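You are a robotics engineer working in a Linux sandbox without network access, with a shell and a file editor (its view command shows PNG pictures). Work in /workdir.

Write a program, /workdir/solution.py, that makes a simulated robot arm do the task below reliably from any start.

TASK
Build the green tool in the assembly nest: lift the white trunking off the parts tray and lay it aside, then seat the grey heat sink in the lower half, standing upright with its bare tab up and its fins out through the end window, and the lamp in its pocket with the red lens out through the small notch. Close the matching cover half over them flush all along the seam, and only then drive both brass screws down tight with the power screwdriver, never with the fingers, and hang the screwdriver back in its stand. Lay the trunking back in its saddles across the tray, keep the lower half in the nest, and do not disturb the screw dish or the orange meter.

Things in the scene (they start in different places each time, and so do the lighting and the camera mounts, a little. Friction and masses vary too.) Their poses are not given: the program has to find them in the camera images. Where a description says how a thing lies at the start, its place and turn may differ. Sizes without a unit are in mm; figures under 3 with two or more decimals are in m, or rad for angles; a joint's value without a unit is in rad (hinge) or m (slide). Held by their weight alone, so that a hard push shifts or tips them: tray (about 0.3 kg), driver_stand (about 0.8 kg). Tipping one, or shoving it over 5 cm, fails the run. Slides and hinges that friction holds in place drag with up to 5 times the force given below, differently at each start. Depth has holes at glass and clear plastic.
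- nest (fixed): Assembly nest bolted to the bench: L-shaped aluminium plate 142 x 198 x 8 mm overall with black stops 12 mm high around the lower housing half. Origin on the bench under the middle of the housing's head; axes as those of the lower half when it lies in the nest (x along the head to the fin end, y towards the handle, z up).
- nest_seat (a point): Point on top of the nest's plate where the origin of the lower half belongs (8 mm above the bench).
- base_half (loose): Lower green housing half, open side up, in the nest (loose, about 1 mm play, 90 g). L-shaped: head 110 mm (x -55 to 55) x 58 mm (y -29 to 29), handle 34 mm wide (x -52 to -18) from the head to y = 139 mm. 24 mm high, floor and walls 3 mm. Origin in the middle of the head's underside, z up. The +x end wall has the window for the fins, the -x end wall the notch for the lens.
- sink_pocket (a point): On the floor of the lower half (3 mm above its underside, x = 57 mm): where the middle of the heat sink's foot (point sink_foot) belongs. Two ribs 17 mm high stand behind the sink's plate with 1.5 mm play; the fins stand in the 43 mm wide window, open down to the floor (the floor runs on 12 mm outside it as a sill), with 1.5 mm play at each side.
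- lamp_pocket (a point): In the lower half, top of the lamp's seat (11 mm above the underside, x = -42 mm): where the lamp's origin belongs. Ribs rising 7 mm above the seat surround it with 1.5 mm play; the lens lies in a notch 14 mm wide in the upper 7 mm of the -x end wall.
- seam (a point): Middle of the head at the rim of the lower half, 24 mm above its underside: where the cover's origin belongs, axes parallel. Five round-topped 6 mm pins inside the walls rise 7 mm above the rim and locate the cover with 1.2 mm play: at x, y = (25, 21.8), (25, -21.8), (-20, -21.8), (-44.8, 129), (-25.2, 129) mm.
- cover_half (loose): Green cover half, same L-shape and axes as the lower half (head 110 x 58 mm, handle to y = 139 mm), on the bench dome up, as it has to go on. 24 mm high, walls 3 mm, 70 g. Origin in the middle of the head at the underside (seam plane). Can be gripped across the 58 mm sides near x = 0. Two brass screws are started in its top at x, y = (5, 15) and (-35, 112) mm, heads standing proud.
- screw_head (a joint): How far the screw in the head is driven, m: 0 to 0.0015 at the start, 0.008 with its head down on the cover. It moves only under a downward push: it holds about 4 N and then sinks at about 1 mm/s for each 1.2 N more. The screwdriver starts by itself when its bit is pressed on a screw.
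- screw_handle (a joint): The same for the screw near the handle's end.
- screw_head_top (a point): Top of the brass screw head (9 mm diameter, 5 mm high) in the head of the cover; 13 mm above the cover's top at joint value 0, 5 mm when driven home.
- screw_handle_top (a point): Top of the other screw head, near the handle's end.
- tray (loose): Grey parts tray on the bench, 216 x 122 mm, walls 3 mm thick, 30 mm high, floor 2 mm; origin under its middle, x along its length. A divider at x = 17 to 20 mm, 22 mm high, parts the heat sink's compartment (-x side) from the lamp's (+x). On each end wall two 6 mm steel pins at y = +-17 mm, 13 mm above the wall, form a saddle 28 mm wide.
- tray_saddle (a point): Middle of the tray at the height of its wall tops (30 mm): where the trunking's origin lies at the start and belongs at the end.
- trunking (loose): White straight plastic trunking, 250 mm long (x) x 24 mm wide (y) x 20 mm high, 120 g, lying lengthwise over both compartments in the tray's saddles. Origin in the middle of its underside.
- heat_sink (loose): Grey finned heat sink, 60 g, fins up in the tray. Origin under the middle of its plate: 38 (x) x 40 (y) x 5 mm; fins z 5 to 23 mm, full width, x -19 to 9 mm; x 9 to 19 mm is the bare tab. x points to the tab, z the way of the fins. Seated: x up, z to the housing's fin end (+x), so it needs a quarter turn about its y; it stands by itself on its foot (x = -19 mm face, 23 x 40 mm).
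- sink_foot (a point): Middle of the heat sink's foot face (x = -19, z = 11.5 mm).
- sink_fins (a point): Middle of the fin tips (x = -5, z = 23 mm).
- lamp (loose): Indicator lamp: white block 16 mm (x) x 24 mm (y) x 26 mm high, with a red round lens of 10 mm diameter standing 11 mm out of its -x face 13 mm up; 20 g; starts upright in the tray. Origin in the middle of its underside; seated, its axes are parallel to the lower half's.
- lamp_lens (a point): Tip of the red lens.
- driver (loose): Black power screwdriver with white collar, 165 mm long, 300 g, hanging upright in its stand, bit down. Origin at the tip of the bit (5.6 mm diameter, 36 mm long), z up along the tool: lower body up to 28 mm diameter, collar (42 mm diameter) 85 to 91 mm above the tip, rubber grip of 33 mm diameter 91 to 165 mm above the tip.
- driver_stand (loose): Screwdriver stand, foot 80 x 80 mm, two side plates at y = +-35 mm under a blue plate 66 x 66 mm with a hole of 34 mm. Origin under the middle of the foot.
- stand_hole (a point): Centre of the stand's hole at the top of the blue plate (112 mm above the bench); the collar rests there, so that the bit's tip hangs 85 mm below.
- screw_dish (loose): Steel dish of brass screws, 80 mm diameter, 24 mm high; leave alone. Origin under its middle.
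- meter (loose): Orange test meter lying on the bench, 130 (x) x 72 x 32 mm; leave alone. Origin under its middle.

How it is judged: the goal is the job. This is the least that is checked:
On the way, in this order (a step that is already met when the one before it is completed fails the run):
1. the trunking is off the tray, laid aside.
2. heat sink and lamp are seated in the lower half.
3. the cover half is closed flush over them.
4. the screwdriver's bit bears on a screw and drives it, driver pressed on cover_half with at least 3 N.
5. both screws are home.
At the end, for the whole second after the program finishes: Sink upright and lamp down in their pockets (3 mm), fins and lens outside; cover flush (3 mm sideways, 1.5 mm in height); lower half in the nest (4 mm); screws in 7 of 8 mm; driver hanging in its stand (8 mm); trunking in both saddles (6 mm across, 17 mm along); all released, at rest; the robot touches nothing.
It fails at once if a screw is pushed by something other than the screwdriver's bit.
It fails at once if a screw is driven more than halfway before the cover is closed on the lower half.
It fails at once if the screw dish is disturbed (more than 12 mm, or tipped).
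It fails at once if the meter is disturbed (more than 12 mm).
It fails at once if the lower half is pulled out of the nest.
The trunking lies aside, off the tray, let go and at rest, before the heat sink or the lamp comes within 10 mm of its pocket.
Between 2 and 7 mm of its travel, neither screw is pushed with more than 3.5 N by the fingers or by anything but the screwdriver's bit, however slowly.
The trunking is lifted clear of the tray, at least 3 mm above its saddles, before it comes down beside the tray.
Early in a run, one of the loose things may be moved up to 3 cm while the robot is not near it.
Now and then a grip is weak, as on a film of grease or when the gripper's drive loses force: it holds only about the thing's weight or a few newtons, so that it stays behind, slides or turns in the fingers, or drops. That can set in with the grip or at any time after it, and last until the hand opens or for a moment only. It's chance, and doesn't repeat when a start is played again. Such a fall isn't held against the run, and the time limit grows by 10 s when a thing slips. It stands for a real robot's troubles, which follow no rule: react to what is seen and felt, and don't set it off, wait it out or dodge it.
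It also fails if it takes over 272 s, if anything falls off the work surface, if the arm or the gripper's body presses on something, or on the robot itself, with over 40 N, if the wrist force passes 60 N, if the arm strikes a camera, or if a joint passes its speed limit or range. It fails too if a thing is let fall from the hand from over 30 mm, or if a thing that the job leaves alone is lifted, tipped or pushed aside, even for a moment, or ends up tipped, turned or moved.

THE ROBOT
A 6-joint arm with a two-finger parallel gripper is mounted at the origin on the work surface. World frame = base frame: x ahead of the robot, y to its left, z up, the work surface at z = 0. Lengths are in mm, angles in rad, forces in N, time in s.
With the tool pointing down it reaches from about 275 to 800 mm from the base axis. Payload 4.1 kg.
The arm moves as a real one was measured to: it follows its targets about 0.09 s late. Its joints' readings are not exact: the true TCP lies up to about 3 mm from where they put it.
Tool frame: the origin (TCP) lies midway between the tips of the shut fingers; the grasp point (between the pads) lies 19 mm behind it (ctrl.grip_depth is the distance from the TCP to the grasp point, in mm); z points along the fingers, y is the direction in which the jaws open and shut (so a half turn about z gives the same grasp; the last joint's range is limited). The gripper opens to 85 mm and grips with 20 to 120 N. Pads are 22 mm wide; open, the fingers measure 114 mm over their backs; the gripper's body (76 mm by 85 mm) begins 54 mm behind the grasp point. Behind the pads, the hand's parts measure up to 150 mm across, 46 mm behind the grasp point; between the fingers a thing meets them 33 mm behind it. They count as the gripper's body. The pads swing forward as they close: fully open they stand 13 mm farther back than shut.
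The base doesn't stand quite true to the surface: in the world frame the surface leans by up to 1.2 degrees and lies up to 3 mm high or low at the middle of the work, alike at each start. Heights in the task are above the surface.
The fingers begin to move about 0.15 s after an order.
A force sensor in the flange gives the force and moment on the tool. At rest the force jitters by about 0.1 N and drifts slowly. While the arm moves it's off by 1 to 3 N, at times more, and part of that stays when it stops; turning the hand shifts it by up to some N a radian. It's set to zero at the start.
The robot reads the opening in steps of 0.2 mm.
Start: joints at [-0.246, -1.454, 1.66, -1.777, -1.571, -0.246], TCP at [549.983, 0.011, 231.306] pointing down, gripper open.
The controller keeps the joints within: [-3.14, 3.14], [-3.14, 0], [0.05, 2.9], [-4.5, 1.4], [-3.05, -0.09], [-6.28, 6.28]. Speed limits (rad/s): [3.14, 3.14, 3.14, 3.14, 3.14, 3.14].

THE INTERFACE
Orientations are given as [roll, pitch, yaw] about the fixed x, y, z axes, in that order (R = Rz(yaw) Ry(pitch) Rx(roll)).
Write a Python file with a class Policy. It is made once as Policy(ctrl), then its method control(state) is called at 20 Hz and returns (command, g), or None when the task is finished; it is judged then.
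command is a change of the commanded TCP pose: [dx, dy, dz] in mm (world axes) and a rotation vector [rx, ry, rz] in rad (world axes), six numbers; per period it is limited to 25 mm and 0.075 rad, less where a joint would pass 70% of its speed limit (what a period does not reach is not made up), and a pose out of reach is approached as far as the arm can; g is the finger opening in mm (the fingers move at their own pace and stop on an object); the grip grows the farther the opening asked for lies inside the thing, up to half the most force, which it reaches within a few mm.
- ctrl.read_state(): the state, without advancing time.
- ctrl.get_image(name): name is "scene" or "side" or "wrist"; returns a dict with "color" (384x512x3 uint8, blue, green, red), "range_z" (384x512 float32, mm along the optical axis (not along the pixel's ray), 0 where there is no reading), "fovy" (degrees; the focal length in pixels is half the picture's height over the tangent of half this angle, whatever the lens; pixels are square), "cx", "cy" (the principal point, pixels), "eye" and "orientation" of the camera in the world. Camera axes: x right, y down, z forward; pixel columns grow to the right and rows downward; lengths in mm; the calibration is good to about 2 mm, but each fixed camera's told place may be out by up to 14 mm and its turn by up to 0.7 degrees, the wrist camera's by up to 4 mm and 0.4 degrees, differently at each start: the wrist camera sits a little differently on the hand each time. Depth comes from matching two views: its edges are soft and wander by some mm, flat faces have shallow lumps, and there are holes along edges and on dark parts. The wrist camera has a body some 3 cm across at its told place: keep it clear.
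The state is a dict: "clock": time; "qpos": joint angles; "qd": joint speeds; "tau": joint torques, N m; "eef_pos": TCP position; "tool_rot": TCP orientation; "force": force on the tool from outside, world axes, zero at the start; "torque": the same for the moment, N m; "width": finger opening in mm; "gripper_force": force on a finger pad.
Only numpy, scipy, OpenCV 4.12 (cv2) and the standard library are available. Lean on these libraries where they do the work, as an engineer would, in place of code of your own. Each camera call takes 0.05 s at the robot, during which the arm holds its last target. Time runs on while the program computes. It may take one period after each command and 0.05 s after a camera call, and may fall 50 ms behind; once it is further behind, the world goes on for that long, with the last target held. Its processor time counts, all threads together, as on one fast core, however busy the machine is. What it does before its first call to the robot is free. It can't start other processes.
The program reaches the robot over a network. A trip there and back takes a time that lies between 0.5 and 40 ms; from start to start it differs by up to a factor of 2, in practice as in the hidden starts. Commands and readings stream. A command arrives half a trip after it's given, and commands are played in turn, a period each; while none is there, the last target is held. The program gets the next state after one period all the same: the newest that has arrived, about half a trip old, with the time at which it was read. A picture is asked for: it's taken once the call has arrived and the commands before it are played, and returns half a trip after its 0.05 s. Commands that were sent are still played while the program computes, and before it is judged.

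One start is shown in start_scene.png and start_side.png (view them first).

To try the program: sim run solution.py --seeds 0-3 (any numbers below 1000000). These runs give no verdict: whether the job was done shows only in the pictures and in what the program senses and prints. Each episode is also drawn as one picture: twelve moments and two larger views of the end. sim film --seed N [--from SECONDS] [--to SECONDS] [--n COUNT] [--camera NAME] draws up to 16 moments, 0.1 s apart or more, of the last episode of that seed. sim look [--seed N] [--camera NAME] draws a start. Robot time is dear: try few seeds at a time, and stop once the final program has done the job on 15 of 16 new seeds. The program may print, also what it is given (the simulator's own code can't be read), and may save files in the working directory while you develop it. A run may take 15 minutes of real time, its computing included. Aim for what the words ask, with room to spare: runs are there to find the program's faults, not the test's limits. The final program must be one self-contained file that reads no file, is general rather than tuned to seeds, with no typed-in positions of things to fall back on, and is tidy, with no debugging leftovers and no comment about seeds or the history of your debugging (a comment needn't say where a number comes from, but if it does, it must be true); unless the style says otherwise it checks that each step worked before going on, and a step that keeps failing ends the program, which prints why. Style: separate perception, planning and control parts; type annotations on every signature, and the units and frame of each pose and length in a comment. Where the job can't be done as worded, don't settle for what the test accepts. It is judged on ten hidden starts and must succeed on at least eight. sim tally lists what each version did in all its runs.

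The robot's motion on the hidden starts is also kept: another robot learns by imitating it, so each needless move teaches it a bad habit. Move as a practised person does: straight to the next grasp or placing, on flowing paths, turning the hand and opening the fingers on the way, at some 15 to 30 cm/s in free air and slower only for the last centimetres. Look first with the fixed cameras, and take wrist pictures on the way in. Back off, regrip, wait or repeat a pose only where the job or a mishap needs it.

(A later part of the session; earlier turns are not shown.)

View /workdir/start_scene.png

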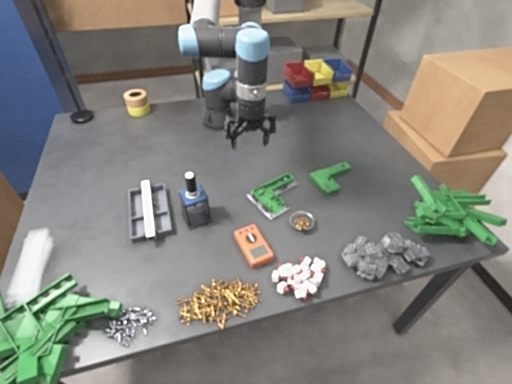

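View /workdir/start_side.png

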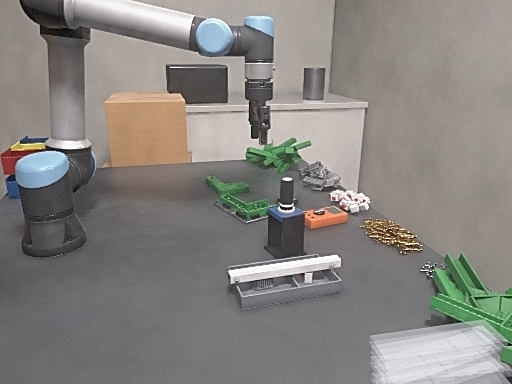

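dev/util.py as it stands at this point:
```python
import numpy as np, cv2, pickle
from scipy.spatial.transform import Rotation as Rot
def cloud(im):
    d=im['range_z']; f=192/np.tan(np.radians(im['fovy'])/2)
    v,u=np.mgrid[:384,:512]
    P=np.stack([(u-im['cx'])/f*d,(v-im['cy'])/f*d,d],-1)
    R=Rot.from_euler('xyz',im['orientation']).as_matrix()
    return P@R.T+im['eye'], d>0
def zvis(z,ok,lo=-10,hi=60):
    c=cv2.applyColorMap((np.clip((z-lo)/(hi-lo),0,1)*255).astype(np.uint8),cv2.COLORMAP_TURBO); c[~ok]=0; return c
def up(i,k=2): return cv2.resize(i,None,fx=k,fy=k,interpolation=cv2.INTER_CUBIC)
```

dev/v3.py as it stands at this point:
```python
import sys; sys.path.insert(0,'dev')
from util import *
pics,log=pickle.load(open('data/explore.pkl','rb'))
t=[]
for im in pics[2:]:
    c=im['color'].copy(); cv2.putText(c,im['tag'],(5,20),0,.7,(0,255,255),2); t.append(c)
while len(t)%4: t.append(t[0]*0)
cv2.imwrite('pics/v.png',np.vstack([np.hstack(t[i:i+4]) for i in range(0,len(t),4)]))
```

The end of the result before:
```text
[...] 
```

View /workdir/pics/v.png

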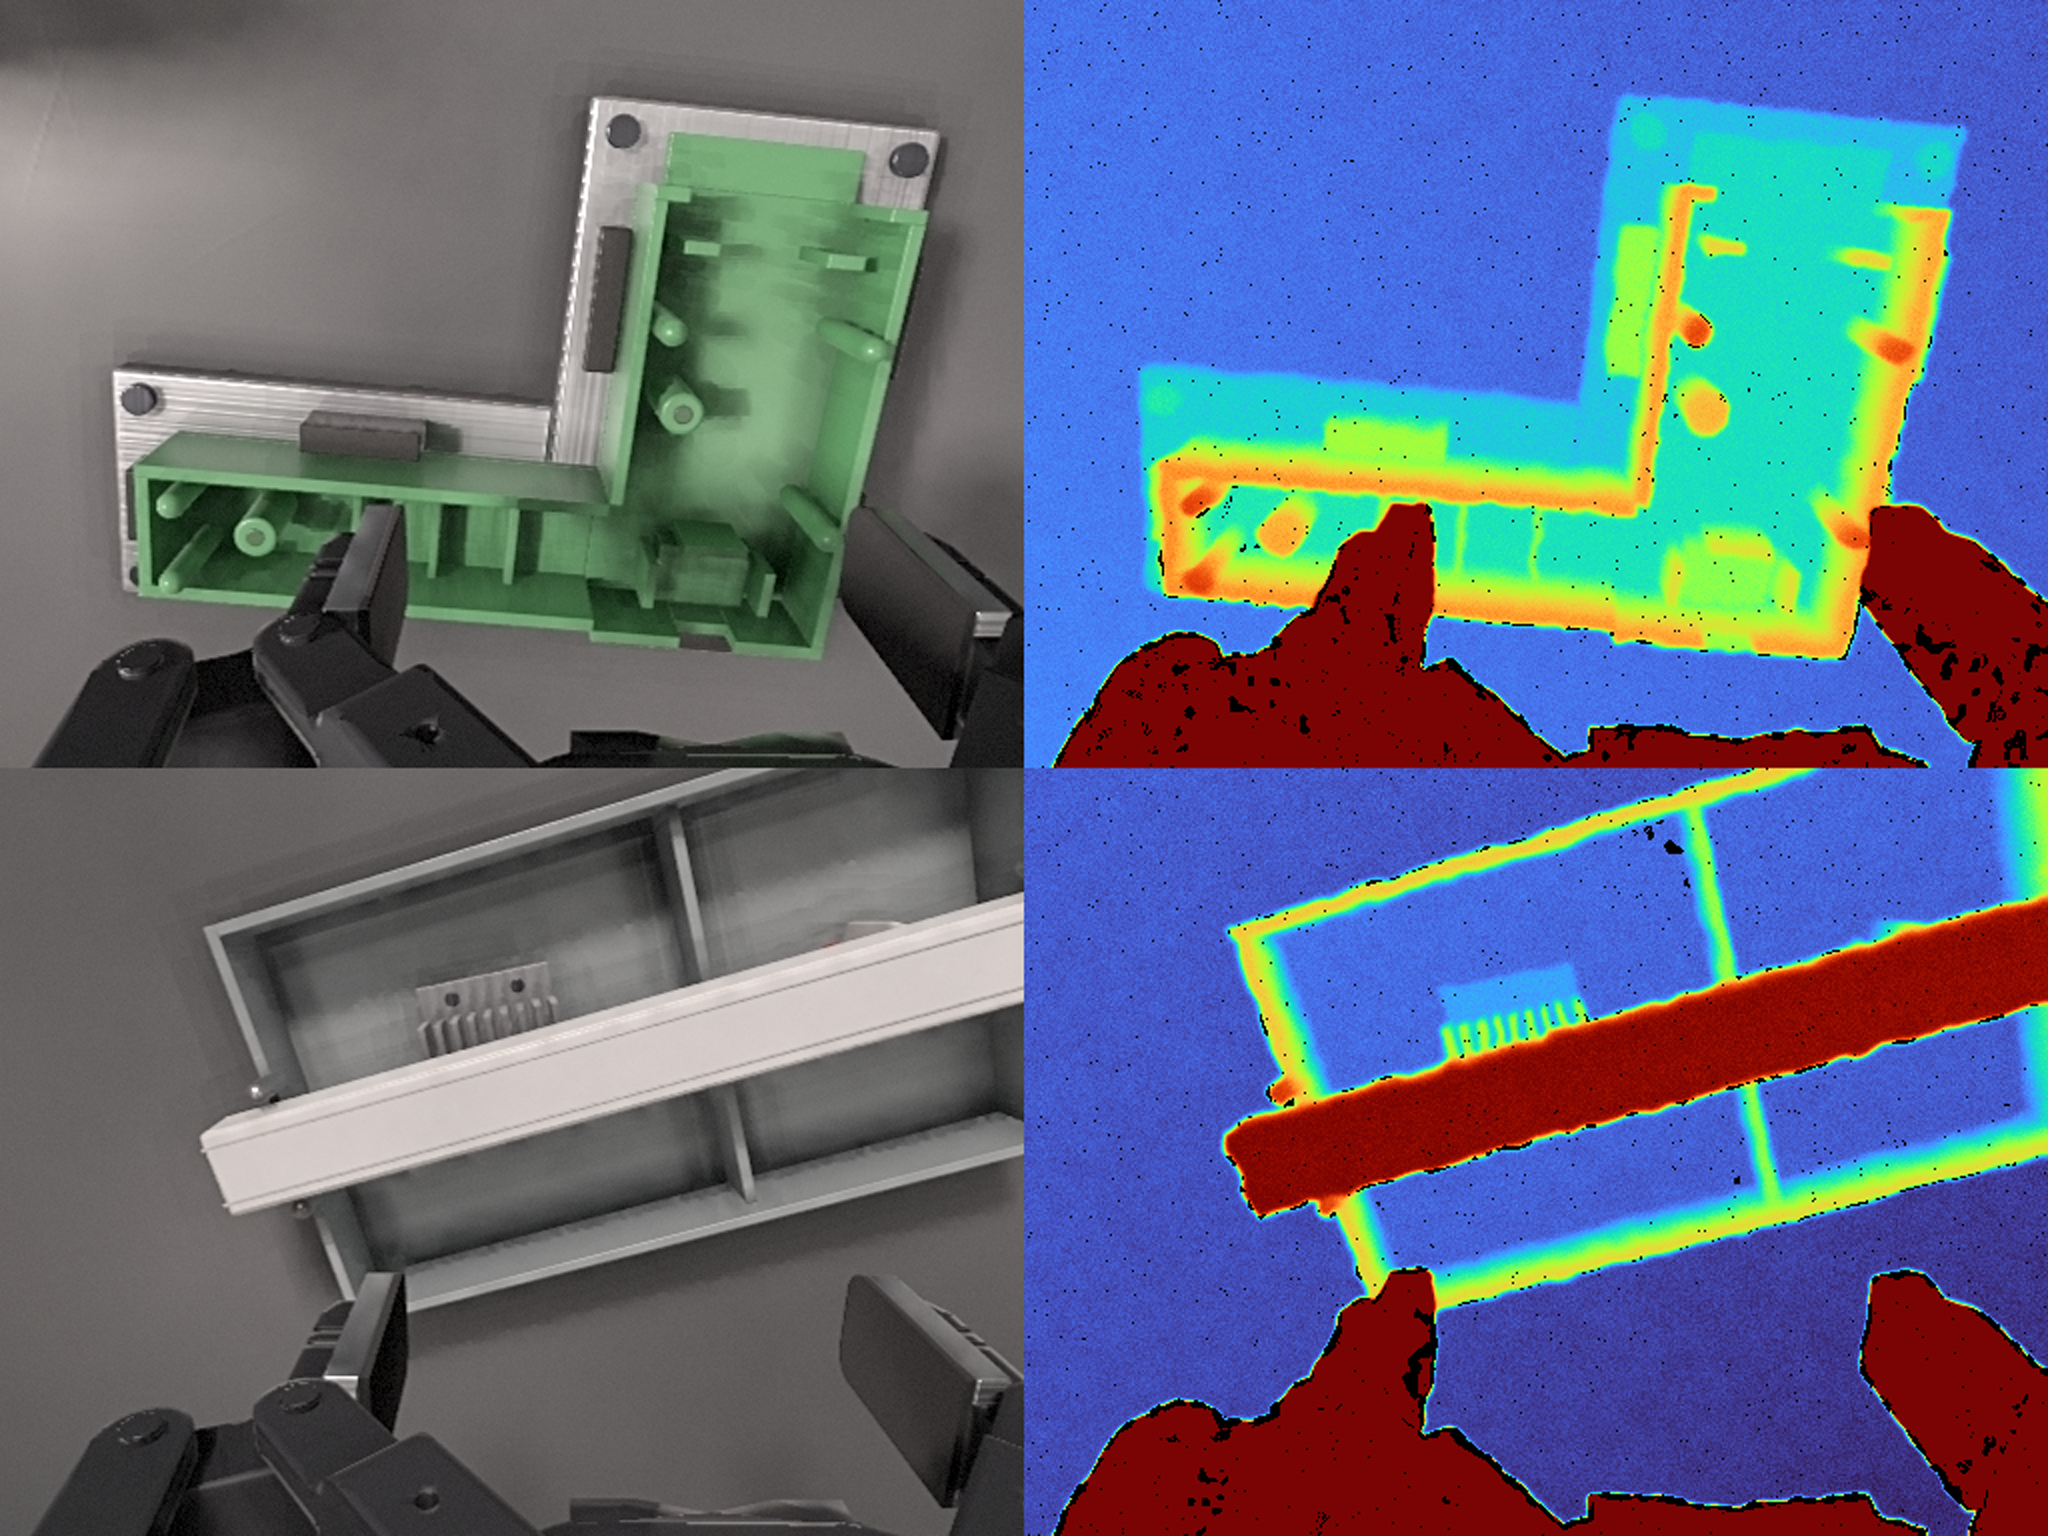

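```bash
cd /workdir; cat > dev/v5.py <<'E'
import sys; sys.path.insert(0,'dev')
from util import *
np.set_printoptions(precision=2,suppress=True,linewidth=170)
rows=[]
for s in (0,1,2,6):
    d=pickle.load(open(f'data/s{s}.pkl','rb')); im=d['wrist']; st=d['st']
    P,ok=cloud(im); Q=Rot.from_euler('xyz',st['tool_rot']).inv().apply(P.reshape(-1,3)-st['eef_pos']).reshape(P.shape)
    sl=np.s_[235:384,110:512]
    z=im['range_z']
    a=np.hstack([cv2.convertScaleAbs(im['color'][sl],alpha=1.8),zvis(Q[...,0],ok,-15,20)[sl]])
    # scatter views
    q=Q[ok&(z<200)]
    def sc(i,j,lo1,lo2):
        img=np.zeros((149*2,402*2,3),np.uint8); u=((q[:,i]-lo1)*6).astype(int); v=((lo2-q[:,j])*6).astype(int)
        m=(u>=0)&(u<804)&(v>=0)&(v<298); np.add.at(img,(v[m],u[m]),60)
        for t in range(-100,100,10):
            cv2.line(img,(int((t-lo1)*6),0),(int((t-lo1)*6),298),(0,90,0)); cv2.line(img,(0,int((lo2-t)*6)),(804,int((lo2-t)*6)),(0,90,0))
        return img
    q0=q; q=q0[q0[:,2]>-52]; b=sc(1,0,-67,25); q=q0; c=sc(1,2,-67,-5)
    rows+= [up(a,2),np.hstack([b,c])] if s in(0,2) else [np.hstack([b,c])]
cv2.imwrite('pics/v.png',np.vstack(rows))
E
python3 dev/v5.py
```

View /workdir/pics/v.png

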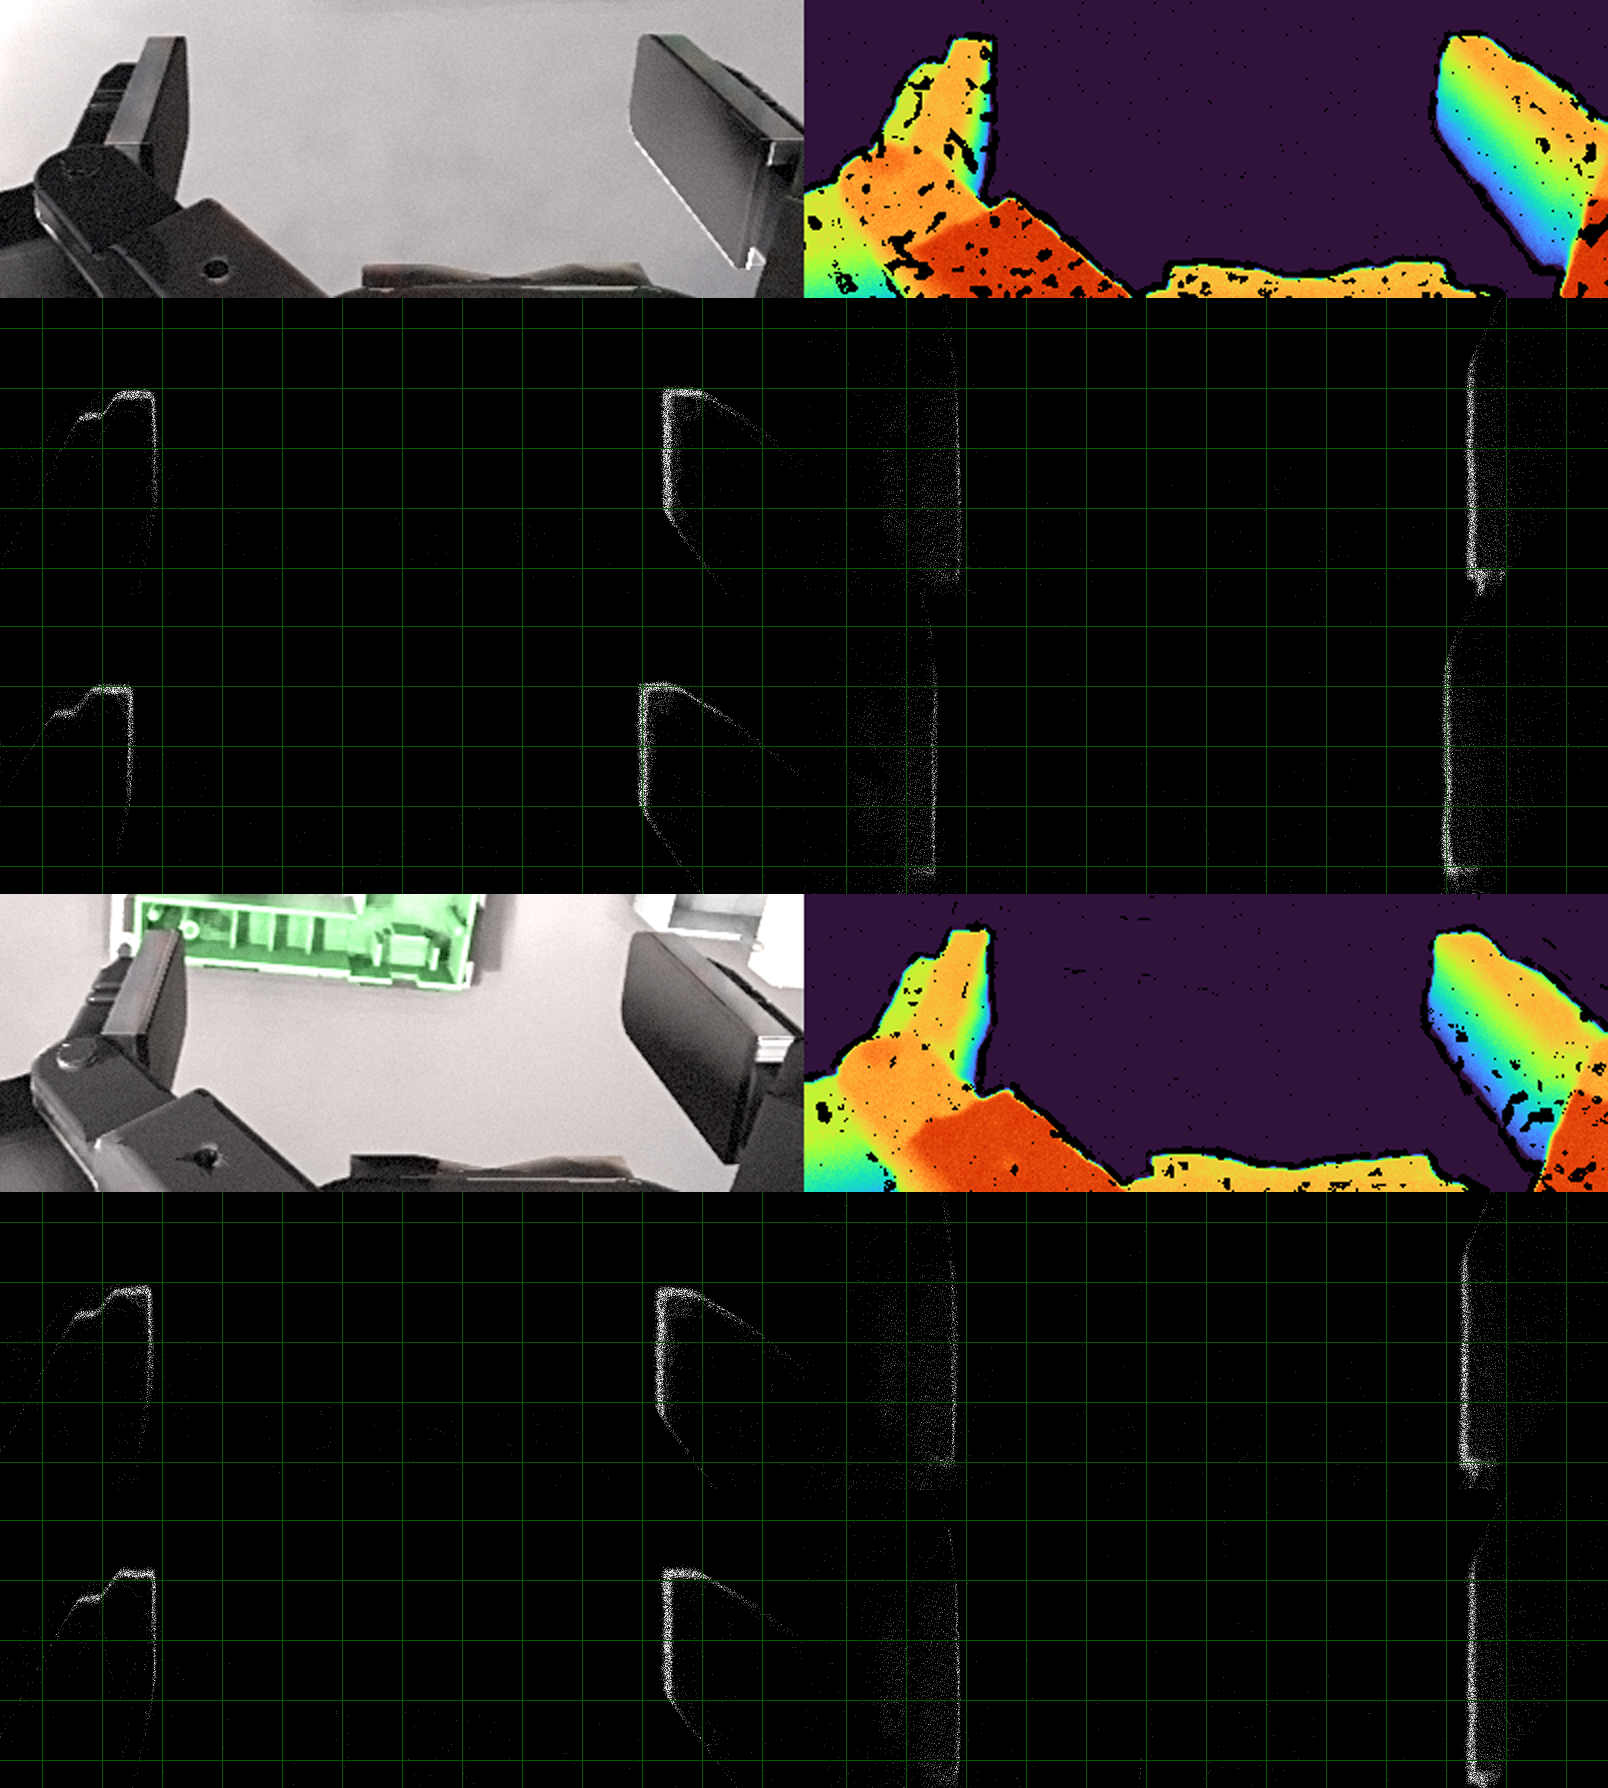

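```bash
cd /workdir; cat > dev/core.py <<'E'
from __future__ import annotations
import numpy as np, cv2
from dataclasses import dataclass, field
from scipy.spatial.transform import Rotation as Rot
cv2.setNumThreads(1)
def pose(x=0,y=0,z=0,yaw=0,pitch=0,roll=0):
    T=np.eye(4); T[:3,:3]=Rot.from_euler('xyz',[roll,pitch,yaw]).as_matrix(); T[:3,3]=x,y,z; return T
def inv(T): return np.linalg.inv(T)
def app(T,P): return P@T[:3,:3].T+T[:3,3]
def box(x0,x1,y0,y1,z0,z1): return (min(x0,x1),min(y0,y1),z0,max(x0,x1),max(y0,y1),z1,0)
def post(x,y,d,z0,z1): return (x-d/2,y-d/2,z0,x+d/2,y+d/2,z1,1)
CORN=np.array([[i,j,k] for i in(0,3) for j in(1,4) for k in(2,5)])
class View:
    def __init__(s,im,T):
        s.T=T; s.color=im['color']; d=im['range_z']; s.raw=d
        s.f=192/np.tan(np.radians(im['fovy'])/2); s.c=np.array([im['cx'],im['cy']])
        v,u=np.mgrid[:384,:512].astype(np.float32)
        s.rx=(u-np.float32(im['cx']))/np.float32(s.f); s.ry=(v-np.float32(im['cy']))/np.float32(s.f)
        hole=(d<=0).astype(np.uint8)
        dist,lab=cv2.distanceTransformWithLabels(hole,cv2.DIST_L2,3,labelType=cv2.DIST_LABEL_PIXEL)
        full=d[d>0][lab-1]
        k=np.ones((7,7),np.uint8); lo=cv2.erode(full,k); hi=cv2.dilate(full,k)
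        s.depth=full; s.ok=dist<3.5
        s.lo,s.hi=lo,hi
    def points(s):
        return app(s.T,np.stack([s.rx*s.depth,s.ry*s.depth,s.depth],-1))
JIT=np.random.default_rng(0).uniform(-.5,.5,(2,384,512)).astype(np.float32)
def render(view,solids,T,sl):
    C=inv(T)@view.T; o=C[:3,3].astype(np.float32); R=C[:3,:3].astype(np.float32)
    rx=view.rx[sl]+JIT[0][sl]/np.float32(view.f); ry=view.ry[sl]+JIT[1][sl]/np.float32(view.f)
    d=[R[i,0]*rx+R[i,1]*ry+R[i,2] for i in range(3)]
    out=np.full(rx.shape,np.inf,np.float32); st=sl[0].step or 1
    X=app(inv(C),solids[:,CORN]); uv=(X[...,:2]/np.maximum(X[...,2:],20)*view.f+view.c-[sl[1].start,sl[0].start])/st
    lo=np.maximum(np.floor(uv.min(1)),0).astype(int); hi=np.maximum(np.ceil(uv.max(1))+1,0).astype(int)
    with np.errstate(all='ignore'):
      idv=[1/a for a in d]
      for s,(u0,v0),(u1,v1) in zip(solids.astype(np.float32),lo,hi):
        w=np.s_[v0:v1,u0:u1]
        if out[w].size==0: continue
        near,far=np.float32(0),np.float32(np.inf)
        for i in ((2,) if s[6] else (0,1,2)):
            a=(s[i]-o[i])*idv[i][w]; b=(s[i+3]-o[i])*idv[i][w]
            near=np.maximum(near,np.minimum(a,b)); far=np.minimum(far,np.maximum(a,b))
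        if s[6]:
            ox,oy=o[:2]-(s[:2]+s[3:5])/2; r=(s[3]-s[0])/2
            A=d[0][w]**2+d[1][w]**2; B=ox*d[0][w]+oy*d[1][w]; q=np.sqrt(B*B-A*(ox*ox+oy*oy-r*r))
            near=np.maximum(near,(-B-q)/A); far=np.minimum(far,(q-B)/A)
        np.minimum(out[w],np.where(near<far,near,np.inf),out=out[w])
    return out
def refine(view,solids,T,free,floor=None,blurs=(3,3,2,2,1.2,1.2,1.2),dbg=None,cap=14.):
    """free: indexes of object-frame twist [tx,ty,tz,rx,ry,rz]"""
    T=T.copy()
    X=app(inv(view.T)@T,solids[:,CORN].reshape(-1,3)); uv=X[:,:2]/np.maximum(X[:,2:],20)*view.f+view.c
    u0,v0=np.clip(uv.min(0)-16,0,[512,384]).astype(int); u1,v1=np.clip(uv.max(0)+16,0,[512,384]).astype(int)
    sl=np.s_[v0:v1,u0:u1]
    obs0=view.depth[sl]; lo,hi=view.lo[sl],view.hi[sl]
    sharp=np.where(hi-lo>30,np.where(obs0-lo<hi-obs0,np.minimum(obs0,lo+6),np.maximum(obs0,hi-6)),obs0)
    rx,ry=view.rx[sl],view.ry[sl]
    for sg in blurs:
        ren=render(view,solids,T,sl); on=np.isfinite(ren)
        k=np.ones((2*int(2.5*sg+1)+1,)*2,np.uint8)
        fg=cv2.erode(np.where(on,ren,np.float32(1e4)),k); band=fg<9e3
        far=np.minimum(fg+cap,2000)
        C=inv(T)@view.T
        ren=np.where(on,ren,np.float32(1e4))
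        if floor is not None:
            ren=np.minimum(ren,np.abs((floor-C[2,3])/(C[2,0]*rx+C[2,1]*ry+C[2,2])).astype(np.float32))
        far=np.where(on,np.maximum(far,0),far)
        hidden=(sharp<fg-8)&band
        good=view.ok[sl]&band&(cv2.dilate(hidden.astype(np.uint8),np.ones((5,5),np.uint8))==0)
        e=np.where(good,np.minimum(sharp,far)-np.minimum(ren,far),0).astype(np.float32)
        # gradient of clamped render
        def grad(ax):
            a=np.roll(ren,-1,ax); b=np.roll(ren,1,ax)
            return cv2.GaussianBlur(np.where(good,(np.minimum(a,far)-np.minimum(b,far))/2,0).astype(np.float32),(0,0),sg)
        gu,gv=grad(1),grad(0)
        e=cv2.GaussianBlur(e,(0,0),sg); m=cv2.GaussianBlur((good&(ren<far)).astype(np.float32),(0,0),sg)
        good[[0,-1]]=False; good[:,[0,-1]]=False
        sel=good.copy(); sel[1::2]=False; sel[:,1::2]=False
        Z=np.where(ren<far,ren,fg)[sel]; x,y=rx[sel],ry[sel]; gu,gv,m,r=gu[sel],gv[sel],m[sel],e[sel]
        n=np.stack([-gu*view.f/Z,-gv*view.f/Z,m+(gu*x+gv*y)*view.f/Z],1)@C[:3,:3].T
        P=app(C,np.stack([x*Z,y*Z,Z],1))
        J=np.c_[n,np.cross(P,n)][:,free]
        var=0.3**2+(gu**2+gv**2)*(0.35*sg)**2+ (sg-1.2)**2*.5
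        w=1/var/(1+r*r/(4*var))
        H=(J*w[:,None]).T@J; xi=np.zeros(6); xi[free]=np.linalg.solve(H+np.diag(np.array([1,1,1,3e3,3e3,3e3])[free]),J.T@(w*r))
        D=np.eye(4); D[:3,:3]=Rot.from_rotvec(xi[3:]).as_matrix(); D[:3,3]=xi[:3]; T=T@D
        if dbg is not None: dbg.append((xi,e,good,sl))
    seen=good&on
    return T,(np.abs(e[seen])<2).mean(),seen.sum()/max(on.sum(),1)
LOWER=np.array([box(-55,55,-29,29,0,3),box(55,67,-21.5,21.5,0,3),box(-52,-18,29,139,0,3),
 box(-55,55,-29,-26,0,24),box(-21,55,26,29,0,24),box(-55,-49,26,29,0,24),box(52,55,21.5,29,0,24),box(52,55,-29,-21.5,0,24),
 box(-55,-52,7,29,0,24),box(-55,-52,-29,-7,0,24),box(-55,-52,-7,7,0,17),box(-52,-49,29,139,0,24),box(-21,-18,29,139,0,24),box(-52,-18,136,139,0,24),
 box(-50,-34,-12,12,0,11)]+[post(x,y,6,0,30) for x,y in((25,21.8),(25,-21.8),(-20,-21.8),(-44.8,129),(-25.2,129))])
def pads(w):
    back=57.2-np.sqrt(57.5**2-(w/2-5.7)**2)
    return np.array([box(-11,11,s*w/2,s*(w/2+7.5),-37.5-back,-back) for s in(1,-1)])
def T_of(p,rpy): 
    T=np.eye(4); T[:3,:3]=Rot.from_euler('xyz',rpy).as_matrix(); T[:3,3]=p; return T
def show(T): return np.r_[T[:3,3],np.degrees(Rot.from_matrix(T[:3,:3]).as_euler('xyz'))]
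def ortho(view,T,x0,x1,y0,y1,k,lo,hi):
    P=app(inv(T),view.points()).reshape(-1,3); c=view.color.reshape(-1,3); m=(P[:,2]<hi)&(view.raw.ravel()>0); P=P[m]; c=c[m]; o=np.argsort(P[:,2]); P=P[o]; c=c[o]
    W,H=int((x1-x0)*k),int((y1-y0)*k); a=np.zeros((H,W,3),np.uint8); b=a.copy()
    col=cv2.applyColorMap((np.clip((P[:,2]-lo)/(hi-lo),0,1)*255).astype(np.uint8)[:,None],cv2.COLORMAP_TURBO)[:,0]
    u=((P[:,0]-x0)*k).astype(int); v=((y1-P[:,1])*k).astype(int); m=(u>1)&(u<W-2)&(v>1)&(v<H-2)
    for du in(-1,0,1):
        for dv in(-1,0,1): a[v[m]+dv,u[m]+du]=col[m]; b[v[m]+dv,u[m]+du]=c[m]
    for t in range(-200,200,10):
        for im in(a,b):
            cv2.line(im,(int((t-x0)*k),0),(int((t-x0)*k),H),(90,90,90)); cv2.line(im,(0,int((y1-t)*k)),(W,int((y1-t)*k)),(90,90,90))
            cv2.putText(im,str(t),(int((t-x0)*k),10),0,.35,(255,255,255)); cv2.putText(im,str(t),(0,int((y1-t)*k)),0,.35,(255,255,255))
    return a,b
E
cat > dev/t1.py <<'E'
import sys,time,pickle; sys.path.insert(0,'dev')
from core import *
np.set_printoptions(precision=2,suppress=True,linewidth=170)
pics,log=pickle.load(open('data/explore.pkl','rb')); t={im['tag']:im for im in pics}
V=lambda im: View(im,T_of(im['eye'],im['orientation']))
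for n in 'start nest150 nest90 nestyaw90 nestyaw180 w58 w40 w24 tilt tray90b cover80'.split():
    im=t[n]; Tt=T_of(im['st']['eef_pos'],im['st']['tool_rot']); t0=time.time(); v=V(im); t1=time.time()
    T,q,s=refine(v,pads(im['st']['width']),Tt,[0,1,2,5],blurs=(5,5,3,3,2,1.2,1.2,1.2))
    print(n,show(inv(Tt)@T),'%.2f %.2f'%(q,s),'%.3f %.3f'%(t1-t0,time.time()-t1))
v=V(t['nest150']); P=v.points(); c=v.color.astype(int); g=(c[...,1]>c[...,2]+20)&(P[...,2]>30); print(cv2.minAreaRect(P[g][:,:2].astype(np.float32)))
best=None
T0=pose(490,-28,10,np.radians(-6))
for _ in range(3): T0,q,s=refine(v,LOWER,T0,[0,1,2,5],floor=0,blurs=(8,8,8,5,5,3))
for n in 'start nest150 nest90 nest50 nestyaw90 nestyaw180 nestyaw-90 w58 w40 moving tilt'.split():
    v=V(t[n]); t1=time.time(); dbg=[]
    T,q,s=refine(v,LOWER,T0,list(range(6)),floor=0,dbg=dbg); print(n,show(T),'%.2f %.2f %.3f'%(q,s,time.time()-t1),dbg[-1][0][:3])
    if n=='nest90': A=ortho(v,T,-80,90,-55,165,5,-10,35)
cv2.imwrite('pics/v.png',np.hstack(A))
E
OMP_NUM_THREADS=1 python3 dev/t1.py
```

View /workdir/pics/v.png

```text
start [-2.83  0.49 -0.85  0.    0.    0.15] 0.86 0.74 0.015 0.032
nest150 [-2.84  0.55 -0.81  0.    0.    0.13] 0.86 0.73 0.007 0.028
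nest90 [-2.88  0.55 -0.52  0.    0.    0.08] 0.86 0.74 0.004 0.029
nestyaw90 [-2.87  0.51 -0.49  0.    0.    0.02] 0.86 0.74 0.004 0.028
nestyaw180 [-2.91  0.53 -1.19  0.    0.    0.12] 0.84 0.73 0.005 0.031
w58 [-2.67  0.54 -2.32  0.    0.    0.27] 0.75 0.75 0.007 0.020
w40 [-2.76  0.54 -2.5   0.    0.   -0.08] 0.74 0.73 0.004 0.020
w24 [-2.81  0.56 -2.83  0.    0.   -0.37] 0.71 0.71 0.005 0.021
tilt [-2.69  0.55 -1.68 -0.    0.    0.24] 0.77 0.75 0.006 0.032
tray90b [-2.92  0.48 -1.04  0.    0.    0.12] 0.85 0.73 0.007 0.042
cover80 [-2.87  0.53 -0.73  0.    0.    0.12] 0.86 0.74 0.005 0.042
((482.21722412109375, 13.001548767089844), (170.15982055664062, 110.51554870605469), 84.44180297851562)
start [478.64 -42.3   10.41   0.36   0.45  -5.5 ] 0.80 0.90 0.034 [-0.01 -0.   -0.  ]
nest150 [478.22 -41.71  10.15   0.4    0.41  -5.58] 0.85 0.95 0.048 [-0.01 -0.   -0.  ]
nest90 [478.16 -41.95   9.84   0.43   0.41  -5.4 ] 0.88 0.93 0.068 [-0. -0. -0.]
nest50 [478.13 -41.91   9.6    0.41   0.39  -5.34] 0.91 0.89 0.094 [-0.  0.  0.]
nestyaw90 [481.62 -43.3    9.95   0.6    0.26  -5.42] 0.80 0.93 0.047 [ 0.04 -0.02 -0.  ]
nestyaw180 [482.68 -39.88   9.83   0.72   0.44  -5.57] 0.82 0.93 0.046 [ 0.23  0.03 -0.  ]
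nestyaw-90 [478.37 -41.88  10.09   0.43   0.39  -5.46] 0.84 0.95 0.040 [-0.02 -0.   -0.  ]
w58 [478.32 -41.9   10.12   0.43   0.45  -5.46] 0.84 0.93 0.043 [-0.02 -0.01 -0.  ]
w40 [478.29 -41.91  10.15   0.42   0.49  -5.48] 0.84 0.89 0.045 [-0.02 -0.01  0.  ]
moving [477.98 -41.78  10.45   0.44   0.44  -5.47] 0.87 0.94 0.052 [-0.02  0.01  0.  ]
tilt [478.06 -41.82  11.39   0.55   0.41  -5.51] 0.88 0.91 0.048 [-0.  0.  0.]
```

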